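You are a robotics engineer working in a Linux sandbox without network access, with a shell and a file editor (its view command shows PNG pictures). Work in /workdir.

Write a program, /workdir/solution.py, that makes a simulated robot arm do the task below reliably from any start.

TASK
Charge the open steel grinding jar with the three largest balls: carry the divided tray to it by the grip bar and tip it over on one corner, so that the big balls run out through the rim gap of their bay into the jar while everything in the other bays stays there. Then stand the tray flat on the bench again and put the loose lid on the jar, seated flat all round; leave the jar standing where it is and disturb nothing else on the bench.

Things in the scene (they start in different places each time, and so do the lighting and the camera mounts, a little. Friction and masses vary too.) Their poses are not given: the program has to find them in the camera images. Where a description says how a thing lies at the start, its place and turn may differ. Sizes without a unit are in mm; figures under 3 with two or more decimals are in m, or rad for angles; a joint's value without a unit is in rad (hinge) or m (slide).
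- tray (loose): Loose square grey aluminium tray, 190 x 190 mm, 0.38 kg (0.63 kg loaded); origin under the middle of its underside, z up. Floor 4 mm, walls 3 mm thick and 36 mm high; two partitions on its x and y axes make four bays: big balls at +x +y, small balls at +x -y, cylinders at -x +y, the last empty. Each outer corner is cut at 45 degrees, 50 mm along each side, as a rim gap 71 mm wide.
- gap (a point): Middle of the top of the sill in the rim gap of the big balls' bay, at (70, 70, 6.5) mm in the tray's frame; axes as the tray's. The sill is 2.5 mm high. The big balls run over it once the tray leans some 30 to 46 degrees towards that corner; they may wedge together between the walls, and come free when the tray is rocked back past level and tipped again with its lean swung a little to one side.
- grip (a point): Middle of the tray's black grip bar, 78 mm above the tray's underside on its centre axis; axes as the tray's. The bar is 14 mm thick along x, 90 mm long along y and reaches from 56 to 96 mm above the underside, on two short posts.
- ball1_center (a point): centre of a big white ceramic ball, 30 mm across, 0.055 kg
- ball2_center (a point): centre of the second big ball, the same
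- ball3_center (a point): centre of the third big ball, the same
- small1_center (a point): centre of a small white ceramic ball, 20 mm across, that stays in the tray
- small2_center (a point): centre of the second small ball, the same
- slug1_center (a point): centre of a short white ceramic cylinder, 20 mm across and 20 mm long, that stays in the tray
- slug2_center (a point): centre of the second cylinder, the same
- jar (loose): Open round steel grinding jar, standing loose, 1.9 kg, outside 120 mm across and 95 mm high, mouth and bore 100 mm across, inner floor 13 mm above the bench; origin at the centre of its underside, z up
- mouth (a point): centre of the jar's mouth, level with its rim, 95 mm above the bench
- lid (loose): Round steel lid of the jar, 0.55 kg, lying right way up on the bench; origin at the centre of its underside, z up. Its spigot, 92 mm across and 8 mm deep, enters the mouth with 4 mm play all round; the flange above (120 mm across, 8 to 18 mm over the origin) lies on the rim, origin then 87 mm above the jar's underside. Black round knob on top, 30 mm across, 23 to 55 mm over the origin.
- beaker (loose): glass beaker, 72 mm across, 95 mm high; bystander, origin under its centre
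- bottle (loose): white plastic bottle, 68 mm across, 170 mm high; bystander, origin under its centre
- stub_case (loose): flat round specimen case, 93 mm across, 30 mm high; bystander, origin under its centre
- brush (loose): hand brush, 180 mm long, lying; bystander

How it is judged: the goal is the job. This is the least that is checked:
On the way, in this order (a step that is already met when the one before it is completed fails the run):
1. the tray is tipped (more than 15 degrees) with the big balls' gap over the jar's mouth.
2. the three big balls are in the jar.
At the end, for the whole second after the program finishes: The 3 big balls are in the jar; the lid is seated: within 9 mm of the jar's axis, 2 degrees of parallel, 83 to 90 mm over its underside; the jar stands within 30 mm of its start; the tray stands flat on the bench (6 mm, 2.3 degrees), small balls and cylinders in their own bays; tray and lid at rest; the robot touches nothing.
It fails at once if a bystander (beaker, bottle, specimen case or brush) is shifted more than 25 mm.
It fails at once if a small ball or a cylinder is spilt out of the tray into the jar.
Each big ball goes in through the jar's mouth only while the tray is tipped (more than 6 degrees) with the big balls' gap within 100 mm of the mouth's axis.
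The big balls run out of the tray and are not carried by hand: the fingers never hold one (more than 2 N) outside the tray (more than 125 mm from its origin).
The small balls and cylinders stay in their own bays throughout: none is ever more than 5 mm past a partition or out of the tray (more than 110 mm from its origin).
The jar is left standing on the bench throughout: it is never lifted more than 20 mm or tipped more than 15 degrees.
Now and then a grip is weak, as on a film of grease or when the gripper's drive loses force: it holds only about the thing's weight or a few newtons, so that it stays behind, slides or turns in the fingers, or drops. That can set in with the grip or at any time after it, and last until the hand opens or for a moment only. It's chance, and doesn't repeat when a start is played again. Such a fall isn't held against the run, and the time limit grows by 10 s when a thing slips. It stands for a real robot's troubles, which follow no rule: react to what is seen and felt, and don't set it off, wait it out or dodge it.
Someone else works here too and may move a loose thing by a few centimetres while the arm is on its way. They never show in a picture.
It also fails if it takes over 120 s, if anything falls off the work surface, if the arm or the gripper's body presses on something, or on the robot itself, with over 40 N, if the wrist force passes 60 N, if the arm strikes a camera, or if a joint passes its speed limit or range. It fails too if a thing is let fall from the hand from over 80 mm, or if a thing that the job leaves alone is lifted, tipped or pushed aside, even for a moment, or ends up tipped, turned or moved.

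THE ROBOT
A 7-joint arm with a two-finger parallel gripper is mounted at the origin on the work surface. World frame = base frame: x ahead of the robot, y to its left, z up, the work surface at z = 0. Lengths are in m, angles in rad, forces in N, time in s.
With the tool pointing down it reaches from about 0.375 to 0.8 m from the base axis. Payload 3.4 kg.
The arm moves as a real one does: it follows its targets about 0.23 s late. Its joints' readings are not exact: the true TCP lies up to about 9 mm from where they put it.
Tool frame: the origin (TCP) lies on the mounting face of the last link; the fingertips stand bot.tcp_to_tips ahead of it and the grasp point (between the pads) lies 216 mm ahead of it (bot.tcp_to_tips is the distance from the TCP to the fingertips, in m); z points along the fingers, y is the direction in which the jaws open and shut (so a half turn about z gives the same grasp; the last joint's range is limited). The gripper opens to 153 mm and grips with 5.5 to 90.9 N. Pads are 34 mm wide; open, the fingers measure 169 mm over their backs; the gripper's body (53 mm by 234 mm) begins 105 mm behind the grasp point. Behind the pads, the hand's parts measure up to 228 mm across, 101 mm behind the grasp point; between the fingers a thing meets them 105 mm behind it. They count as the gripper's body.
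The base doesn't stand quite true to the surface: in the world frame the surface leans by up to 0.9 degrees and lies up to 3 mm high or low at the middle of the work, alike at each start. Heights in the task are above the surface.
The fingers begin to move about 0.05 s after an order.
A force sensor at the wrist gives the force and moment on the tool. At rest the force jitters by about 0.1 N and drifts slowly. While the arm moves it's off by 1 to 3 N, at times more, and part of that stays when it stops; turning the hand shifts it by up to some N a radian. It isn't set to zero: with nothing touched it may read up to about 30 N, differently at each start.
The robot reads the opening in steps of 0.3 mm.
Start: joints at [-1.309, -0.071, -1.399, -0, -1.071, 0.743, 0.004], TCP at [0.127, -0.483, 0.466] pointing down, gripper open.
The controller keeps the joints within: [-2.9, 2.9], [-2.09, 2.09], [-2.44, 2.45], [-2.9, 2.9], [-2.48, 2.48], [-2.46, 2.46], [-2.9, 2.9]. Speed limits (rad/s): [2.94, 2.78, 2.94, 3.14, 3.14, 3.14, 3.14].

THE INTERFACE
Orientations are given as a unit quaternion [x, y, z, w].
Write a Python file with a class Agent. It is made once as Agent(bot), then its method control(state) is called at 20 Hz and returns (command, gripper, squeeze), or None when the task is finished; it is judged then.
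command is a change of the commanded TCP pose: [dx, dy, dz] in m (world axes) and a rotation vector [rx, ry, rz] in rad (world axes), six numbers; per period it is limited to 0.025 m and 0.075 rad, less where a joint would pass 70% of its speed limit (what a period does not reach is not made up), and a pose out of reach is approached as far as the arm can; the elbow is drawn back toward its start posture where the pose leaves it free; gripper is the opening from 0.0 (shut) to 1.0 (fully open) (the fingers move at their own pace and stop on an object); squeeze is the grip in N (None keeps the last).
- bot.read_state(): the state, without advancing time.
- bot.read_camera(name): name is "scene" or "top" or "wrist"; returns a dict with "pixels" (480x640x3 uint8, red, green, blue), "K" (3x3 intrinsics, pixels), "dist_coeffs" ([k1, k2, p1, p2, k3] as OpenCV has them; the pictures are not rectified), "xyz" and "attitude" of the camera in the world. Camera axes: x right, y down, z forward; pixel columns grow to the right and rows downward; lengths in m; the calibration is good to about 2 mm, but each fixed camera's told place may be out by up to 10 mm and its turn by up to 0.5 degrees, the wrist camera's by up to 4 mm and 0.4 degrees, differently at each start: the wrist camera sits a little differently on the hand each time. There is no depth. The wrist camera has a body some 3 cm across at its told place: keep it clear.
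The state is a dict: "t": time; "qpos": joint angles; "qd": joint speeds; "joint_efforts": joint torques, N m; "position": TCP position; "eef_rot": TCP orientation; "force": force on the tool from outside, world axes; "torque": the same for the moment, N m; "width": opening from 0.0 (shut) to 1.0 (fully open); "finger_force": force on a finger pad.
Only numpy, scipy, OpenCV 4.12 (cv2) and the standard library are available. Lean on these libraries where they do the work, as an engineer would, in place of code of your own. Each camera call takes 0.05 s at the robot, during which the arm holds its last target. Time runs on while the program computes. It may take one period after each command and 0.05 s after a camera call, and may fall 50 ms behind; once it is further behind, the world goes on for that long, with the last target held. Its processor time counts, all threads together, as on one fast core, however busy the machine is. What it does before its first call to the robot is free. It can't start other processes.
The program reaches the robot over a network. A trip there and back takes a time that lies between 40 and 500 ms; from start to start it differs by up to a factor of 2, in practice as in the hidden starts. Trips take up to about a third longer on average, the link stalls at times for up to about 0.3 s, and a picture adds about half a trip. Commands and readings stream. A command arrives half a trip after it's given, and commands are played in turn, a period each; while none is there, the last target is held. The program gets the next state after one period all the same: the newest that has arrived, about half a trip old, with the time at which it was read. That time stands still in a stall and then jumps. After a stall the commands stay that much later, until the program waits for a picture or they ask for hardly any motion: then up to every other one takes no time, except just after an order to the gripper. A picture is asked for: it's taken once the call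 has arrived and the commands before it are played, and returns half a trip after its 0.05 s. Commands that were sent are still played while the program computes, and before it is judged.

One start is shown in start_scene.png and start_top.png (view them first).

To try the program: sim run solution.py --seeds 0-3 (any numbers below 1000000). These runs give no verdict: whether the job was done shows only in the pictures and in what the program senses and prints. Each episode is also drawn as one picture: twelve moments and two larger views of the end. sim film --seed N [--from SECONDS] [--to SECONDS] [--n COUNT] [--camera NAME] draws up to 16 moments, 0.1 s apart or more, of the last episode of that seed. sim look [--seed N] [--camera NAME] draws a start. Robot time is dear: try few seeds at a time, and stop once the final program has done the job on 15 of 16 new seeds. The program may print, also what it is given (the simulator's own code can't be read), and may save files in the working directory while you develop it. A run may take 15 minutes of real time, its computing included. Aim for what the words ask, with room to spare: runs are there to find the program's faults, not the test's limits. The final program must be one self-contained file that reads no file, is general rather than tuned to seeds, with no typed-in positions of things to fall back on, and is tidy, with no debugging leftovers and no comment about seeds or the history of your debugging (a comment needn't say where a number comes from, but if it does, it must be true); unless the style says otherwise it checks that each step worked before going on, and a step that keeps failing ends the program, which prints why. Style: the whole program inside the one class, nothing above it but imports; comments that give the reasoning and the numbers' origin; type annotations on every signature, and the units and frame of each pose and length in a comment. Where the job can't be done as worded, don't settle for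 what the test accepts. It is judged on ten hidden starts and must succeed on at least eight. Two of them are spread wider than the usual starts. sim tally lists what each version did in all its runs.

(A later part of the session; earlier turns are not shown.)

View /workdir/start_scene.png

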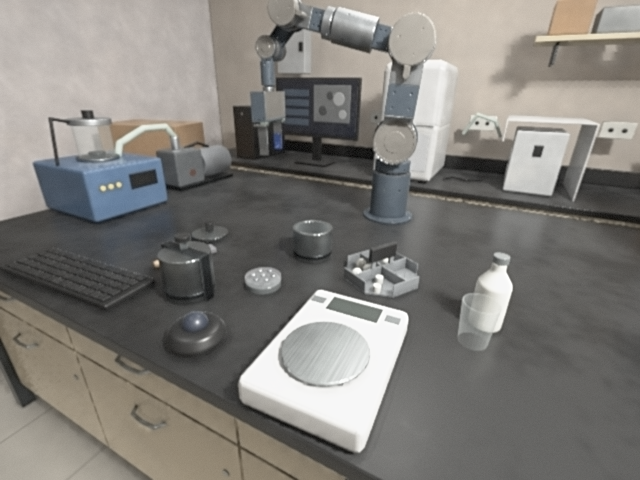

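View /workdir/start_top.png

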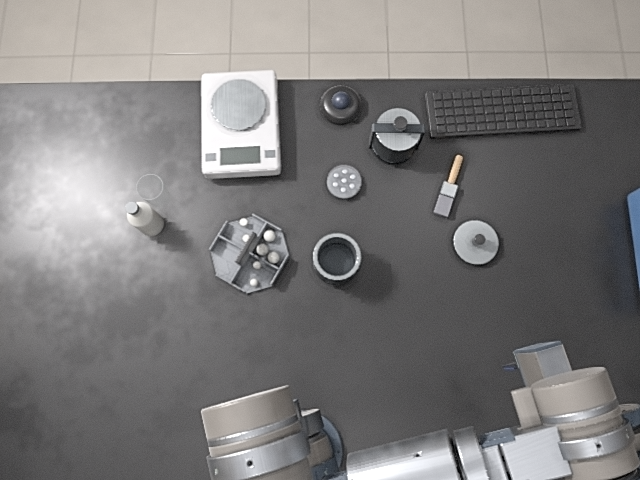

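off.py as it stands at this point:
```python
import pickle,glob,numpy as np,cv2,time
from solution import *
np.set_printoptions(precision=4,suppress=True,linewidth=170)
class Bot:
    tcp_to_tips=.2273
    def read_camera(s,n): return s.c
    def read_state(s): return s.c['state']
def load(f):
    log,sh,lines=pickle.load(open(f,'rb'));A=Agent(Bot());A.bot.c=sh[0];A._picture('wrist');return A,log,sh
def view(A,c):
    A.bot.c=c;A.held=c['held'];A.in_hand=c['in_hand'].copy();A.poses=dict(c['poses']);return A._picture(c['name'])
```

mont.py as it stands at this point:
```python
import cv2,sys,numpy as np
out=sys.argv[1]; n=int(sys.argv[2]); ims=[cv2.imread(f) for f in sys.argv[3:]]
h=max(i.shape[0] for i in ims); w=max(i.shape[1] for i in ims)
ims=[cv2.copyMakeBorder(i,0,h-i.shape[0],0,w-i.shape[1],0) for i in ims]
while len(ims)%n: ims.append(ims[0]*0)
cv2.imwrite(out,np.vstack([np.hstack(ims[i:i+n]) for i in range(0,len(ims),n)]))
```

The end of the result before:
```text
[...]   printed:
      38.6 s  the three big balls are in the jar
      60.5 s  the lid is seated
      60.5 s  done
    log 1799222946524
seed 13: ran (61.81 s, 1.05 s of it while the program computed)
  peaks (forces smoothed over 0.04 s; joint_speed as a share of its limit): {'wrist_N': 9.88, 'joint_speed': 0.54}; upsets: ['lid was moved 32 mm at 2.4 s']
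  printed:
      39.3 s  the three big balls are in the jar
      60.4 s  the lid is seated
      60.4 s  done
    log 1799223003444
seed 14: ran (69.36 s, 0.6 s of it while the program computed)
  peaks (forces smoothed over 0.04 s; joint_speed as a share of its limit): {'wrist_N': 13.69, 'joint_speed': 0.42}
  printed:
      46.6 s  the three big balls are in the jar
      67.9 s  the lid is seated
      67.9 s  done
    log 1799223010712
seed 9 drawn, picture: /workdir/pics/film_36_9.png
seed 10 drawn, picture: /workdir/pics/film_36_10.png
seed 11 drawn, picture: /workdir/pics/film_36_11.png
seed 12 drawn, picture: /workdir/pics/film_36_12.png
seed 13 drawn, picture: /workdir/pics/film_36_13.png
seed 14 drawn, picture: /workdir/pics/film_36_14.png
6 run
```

```bash
cd /workdir; cat > summ.py <<'E'
from off import *
import sys,re
rows=[]
for f in sorted(glob.glob('d/run_*'))[-int(sys.argv[1]):]:
    A,log,sh=load(f);lines=pickle.load(open(f,'rb'))[2]
    tl=lambda c:np.degrees(np.arccos(-Rotation.from_quat(c['state']['eef_rot']).as_matrix()[2,2]))
    k=[int(re.search(r'#(\d+)',l)[1]) for l in lines if 'three big balls are' in l];k=k[0] if k else len(sh)-1
    mid=[i for i,c in enumerate(sh) if 15<tl(c)<30] or [0]
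    ims=[sh[i]['pixels'][30:340,165:525,::-1].copy() for i in(mid[0],k-1,k,-1)]
    cv2.putText(ims[0],f[-10:-4],(5,20),0,.6,(0,255,255),2);rows.append(cv2.resize(np.hstack(ims),None,fx=.68,fy=.68,interpolation=cv2.INTER_AREA))
    q=[float(x) for l in lines if 'locate' in l for x in re.findall(r'q([\d.]+)',l)]
    j=[eval(re.search(r'\[.*\]',l)[0]) for l in lines if 'locate jar [' in l];ld=[eval(re.search(r'\[.*\]',l)[0]) for l in lines if 'locate lid [' in l]
    print(f[-10:-4],'touch',[round(float(l.split()[-1])*1e3,1) for l in lines if 'touch' in l],'shift',[float(re.search(r'shift ([\d.]+)',l)[1]) for l in lines if 'shift' in l],'minq',min(q),'lid-jar',(np.array(ld[-1])-j[-1])[:3].round(1),'at21',[A._count_balls(v:=view(A,sh[i]),'tray',v['tool']@A.in_hand) for i in mid],'ff',sorted({round(s['finger_force']/5)*5 for s in log[1:] if s['held']}))
if len(rows)%2: rows.append(rows[0]*0)
cv2.imwrite('m.png',np.vstack([np.hstack(rows[i:i+2]) for i in range(0,len(rows),2)]))
E
python3 summ.py 14
```

View /workdir/m.png

```text
417565 touch [0.1, -0.2, -0.2, -0.3, -0.5] shift [1.3, 0.0, 2.1, 4.6, 0.6, 0.0, 0.1, 0.3, 0.3, 2.0, 0.7, 0.1] minq 0.81 lid-jar [ 0.7  0.3 86. ] at21 [3] ff [15, 25, 30, 70]
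417593 touch [-1.4, 0.1] shift [1.4, 0.1, 0.1, 3.3, 0.7, 1.2, 0.4, 0.2] minq 0.87 lid-jar [ 0.1  0.2 86. ] at21 [3] ff [15, 70]
564055 touch [-0.2, 0.3, -1.2] shift [1.2, 0.5, 1.5, 0.1, 0.2, 0.3, 0.6, 1.1, 1.4, 0.1] minq 0.86 lid-jar [ 0.8  0.4 85.9] at21 [3] ff [15, 70]
564061 touch [0.4, -0.1] shift [2.0, 0.3, 0.0, 0.1, 0.6, 1.9, 0.2, 0.1] minq 0.79 lid-jar [-0.1  0.1 85.5] at21 [3] ff [15, 70]
564073 touch [0.1, 0.0, 10.3, 0.1] shift [5.7, 0.6, 0.0, 0.1, 0.2, 0.5, 1.9, 1.0, 0.1, 10.3, 0.1] minq 0.84 lid-jar [ 0.1  0.2 86. ] at21 [1] ff [10, 15, 30, 50, 55, 70]
564246 touch [0.7, 4.8] shift [2.0, 0.3, 0.0, 0.1, 0.1, 0.1, 0.6, 1.7, 0.1, 0.2] minq 0.83 lid-jar [-0.1  0.1 85.5] at21 [3, 3] ff [15, 70]
628862 touch [-0.2, 4.6] shift [1.7, 0.0, 0.0, 0.2, 0.1, 1.9, 0.3, 0.1] minq 0.85 lid-jar [ 0.1 -0.2 86.5] at21 [3] ff [15, 70]
639626 touch [-0.2, -0.4] shift [1.4, 0.1, 0.1, 0.1, 0.5, 1.8, 0.3, 0.0] minq 0.84 lid-jar [ 0.5 -0.1 85.8] at21 [3] ff [15, 70]
946524 touch [-0.1, -0.3] shift [1.8, 0.1, 0.1, 0.1, 0.4, 0.9, 1.3, 0.1] minq 0.89 lid-jar [ 0.3  0.3 86.4] at21 [3] ff [70]
946655 touch [2.7, 0.4, 0.1] shift [14.8, 0.5, 0.8, 0.1, 0.3, 0.3, 0.3, 0.7, 0.4, 0.1] minq 0.84 lid-jar [ 0.6  0.4 85.9] at21 [1] ff [55, 60, 70]
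946674 touch [0.6, 0.1] shift [2.1, 0.2, 0.1, 0.1, 0.8, 2.3, 0.7, 0.1] minq 0.84 lid-jar [ 0.7  0.2 85.8] at21 [3] ff [70]
946708 touch [0.5, 0.7] shift [1.6, 0.2, 0.2, 0.0, 1.1, 1.3, 0.6, 0.1] minq 0.86 lid-jar [ 0.2  0.5 86. ] at21 [3] ff [65, 70]
003444 touch [0.2, -0.7] shift [1.7, 0.1, 0.3, 0.3, 0.7, 0.8, 0.9, 0.1] minq 0.84 lid-jar [ 0.9  0.9 85.5] at21 [3] ff [70]
010712 touch [-0.1, -0.1] shift [1.3, 0.3, 0.1, 0.0, 0.5, 1.0, 2.3, 0.1] minq 0.87 lid-jar [ 0.5  0.1 85.1] at21 [1] ff [45, 70]
```

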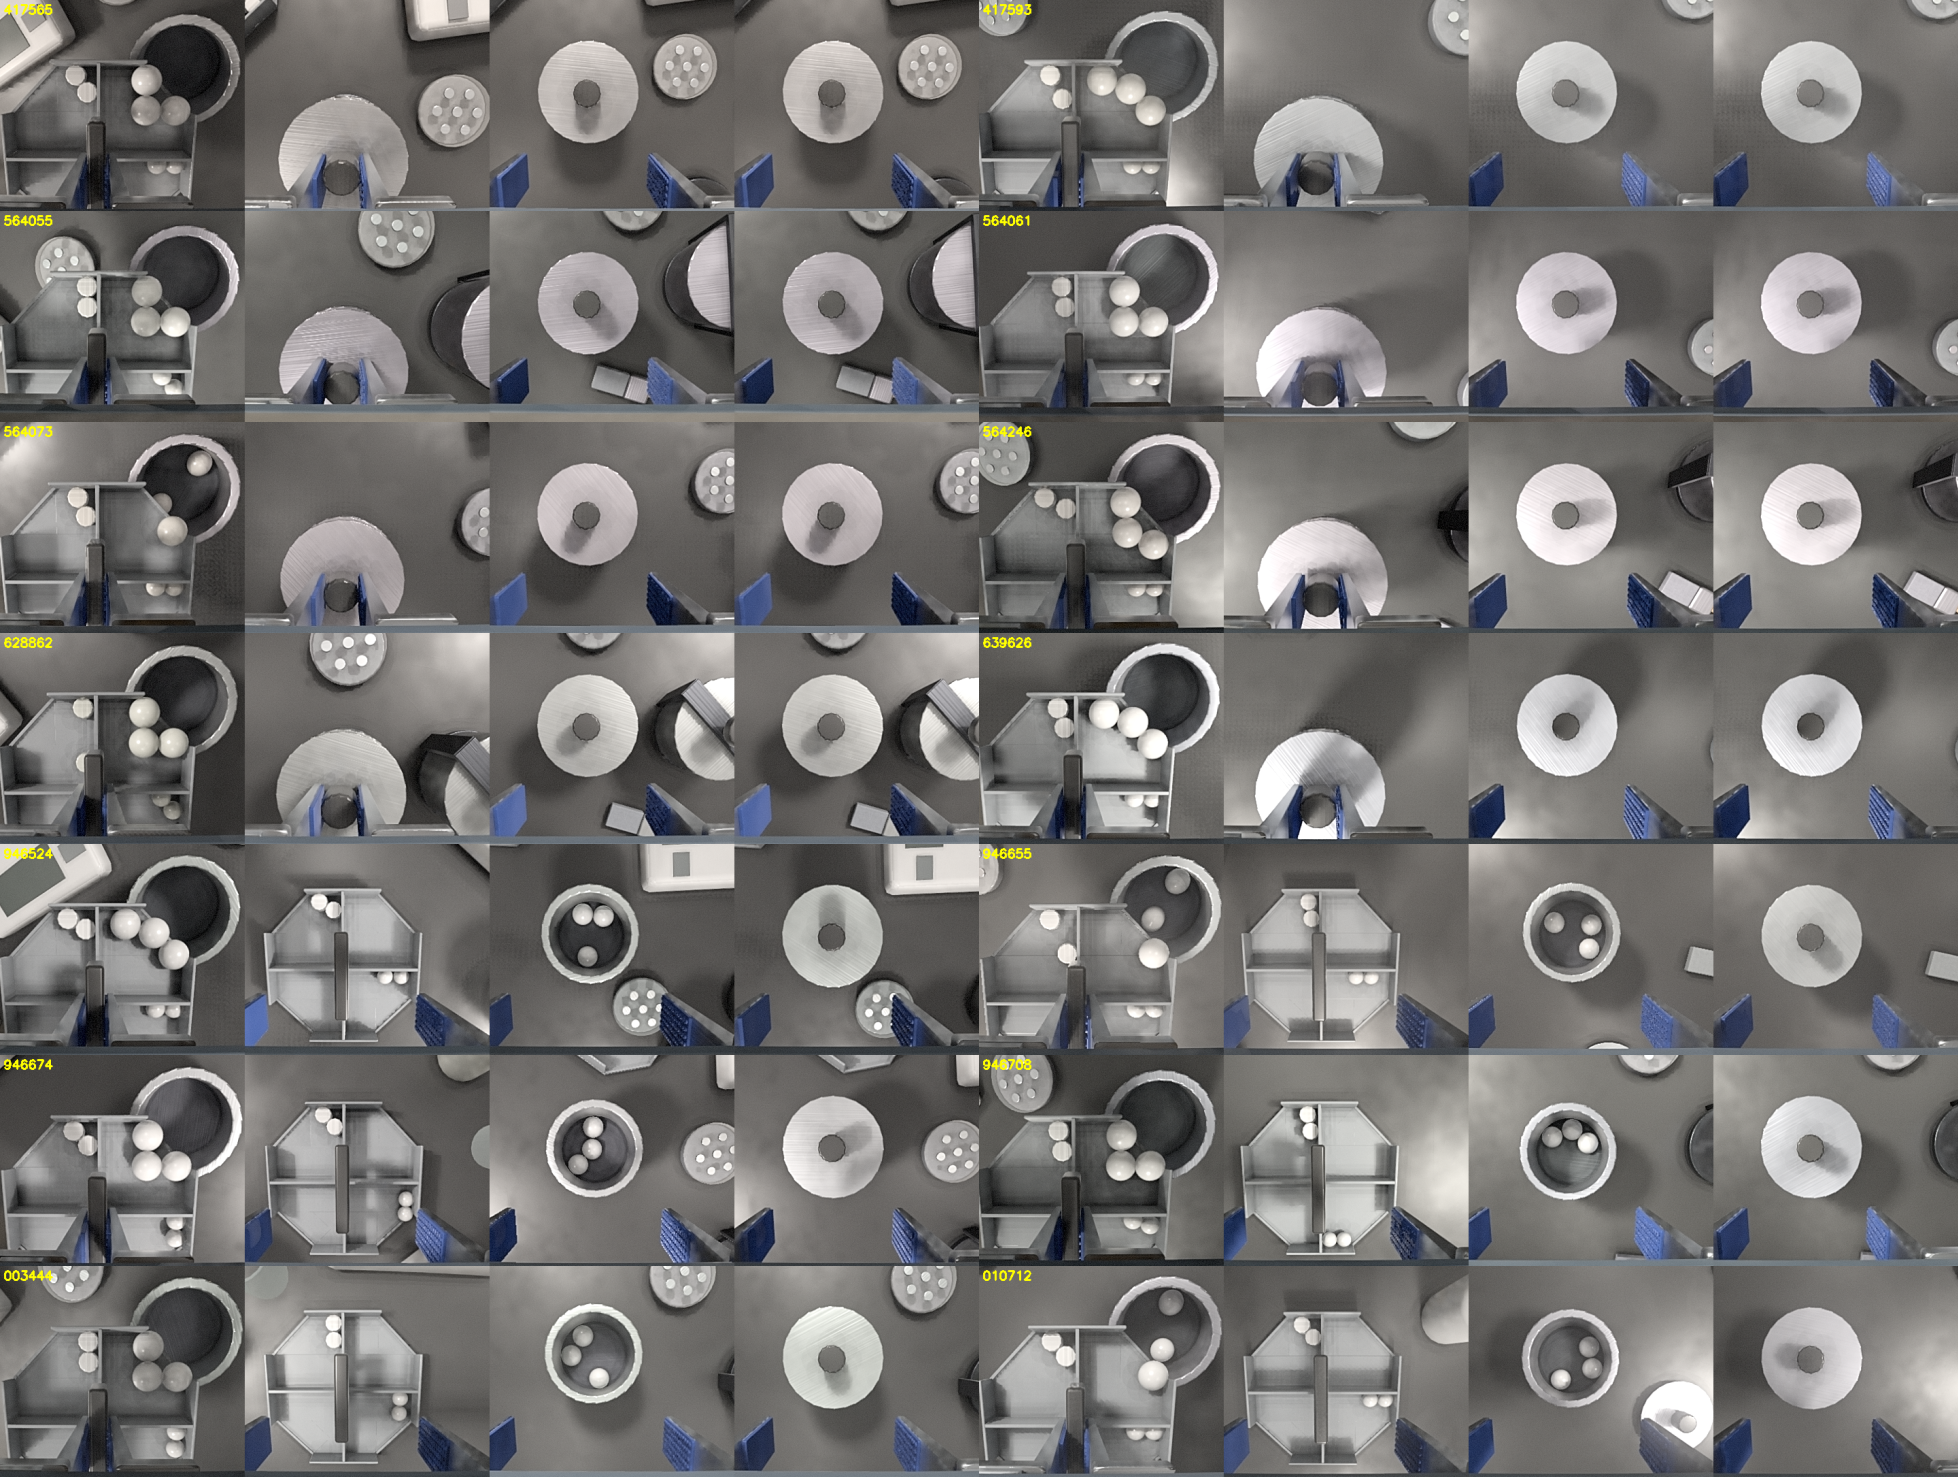

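```bash
cd /workdir; python3 - <<'E'
from off import *
import subprocess
for seed,f in((9,'1799222946655'),(14,'1799223010712')):
    A,log,sh=load('d/run_%s.pkl'%f);t=np.array([s['t'] for s in log]);a=np.array([np.degrees(np.arccos(-Rotation.from_quat(s['eef_rot']).as_matrix()[2,2])) for s in log])
    t0=round(t[np.argmax(a>3.3)]-.1,1);ts=t0+np.arange(12)*.1;print(seed,[(round(float(x),1),round(float(np.interp(x,t,a)))) for x in ts])
    print(subprocess.run(f'sim film --seed {seed} --from {t0} --to {t0+1.11} --n 12 --camera wrist',shell=True,capture_output=True,text=True).stdout)
E
python3 mont.py m.png 1 $(ls -t pics/part_*_9.png | head -1) $(ls -t pics/part_*_14.png | head -1)
```

View /workdir/m.png

```text
9 [(24.4, 3), (24.5, 3), (24.6, 4), (24.7, 4), (24.8, 5), (24.9, 6), (25.0, 7), (25.1, 8), (25.2, 10), (25.3, 11), (25.4, 13), (25.5, 14)]
picture: /workdir/pics/part_3_9.png

14 [(22.4, 3), (22.5, 3), (22.6, 4), (22.7, 4), (22.8, 5), (22.9, 6), (23.0, 7), (23.1, 9), (23.2, 10), (23.3, 12), (23.4, 14), (23.5, 15)]
picture: /workdir/pics/part_4_14.png
```

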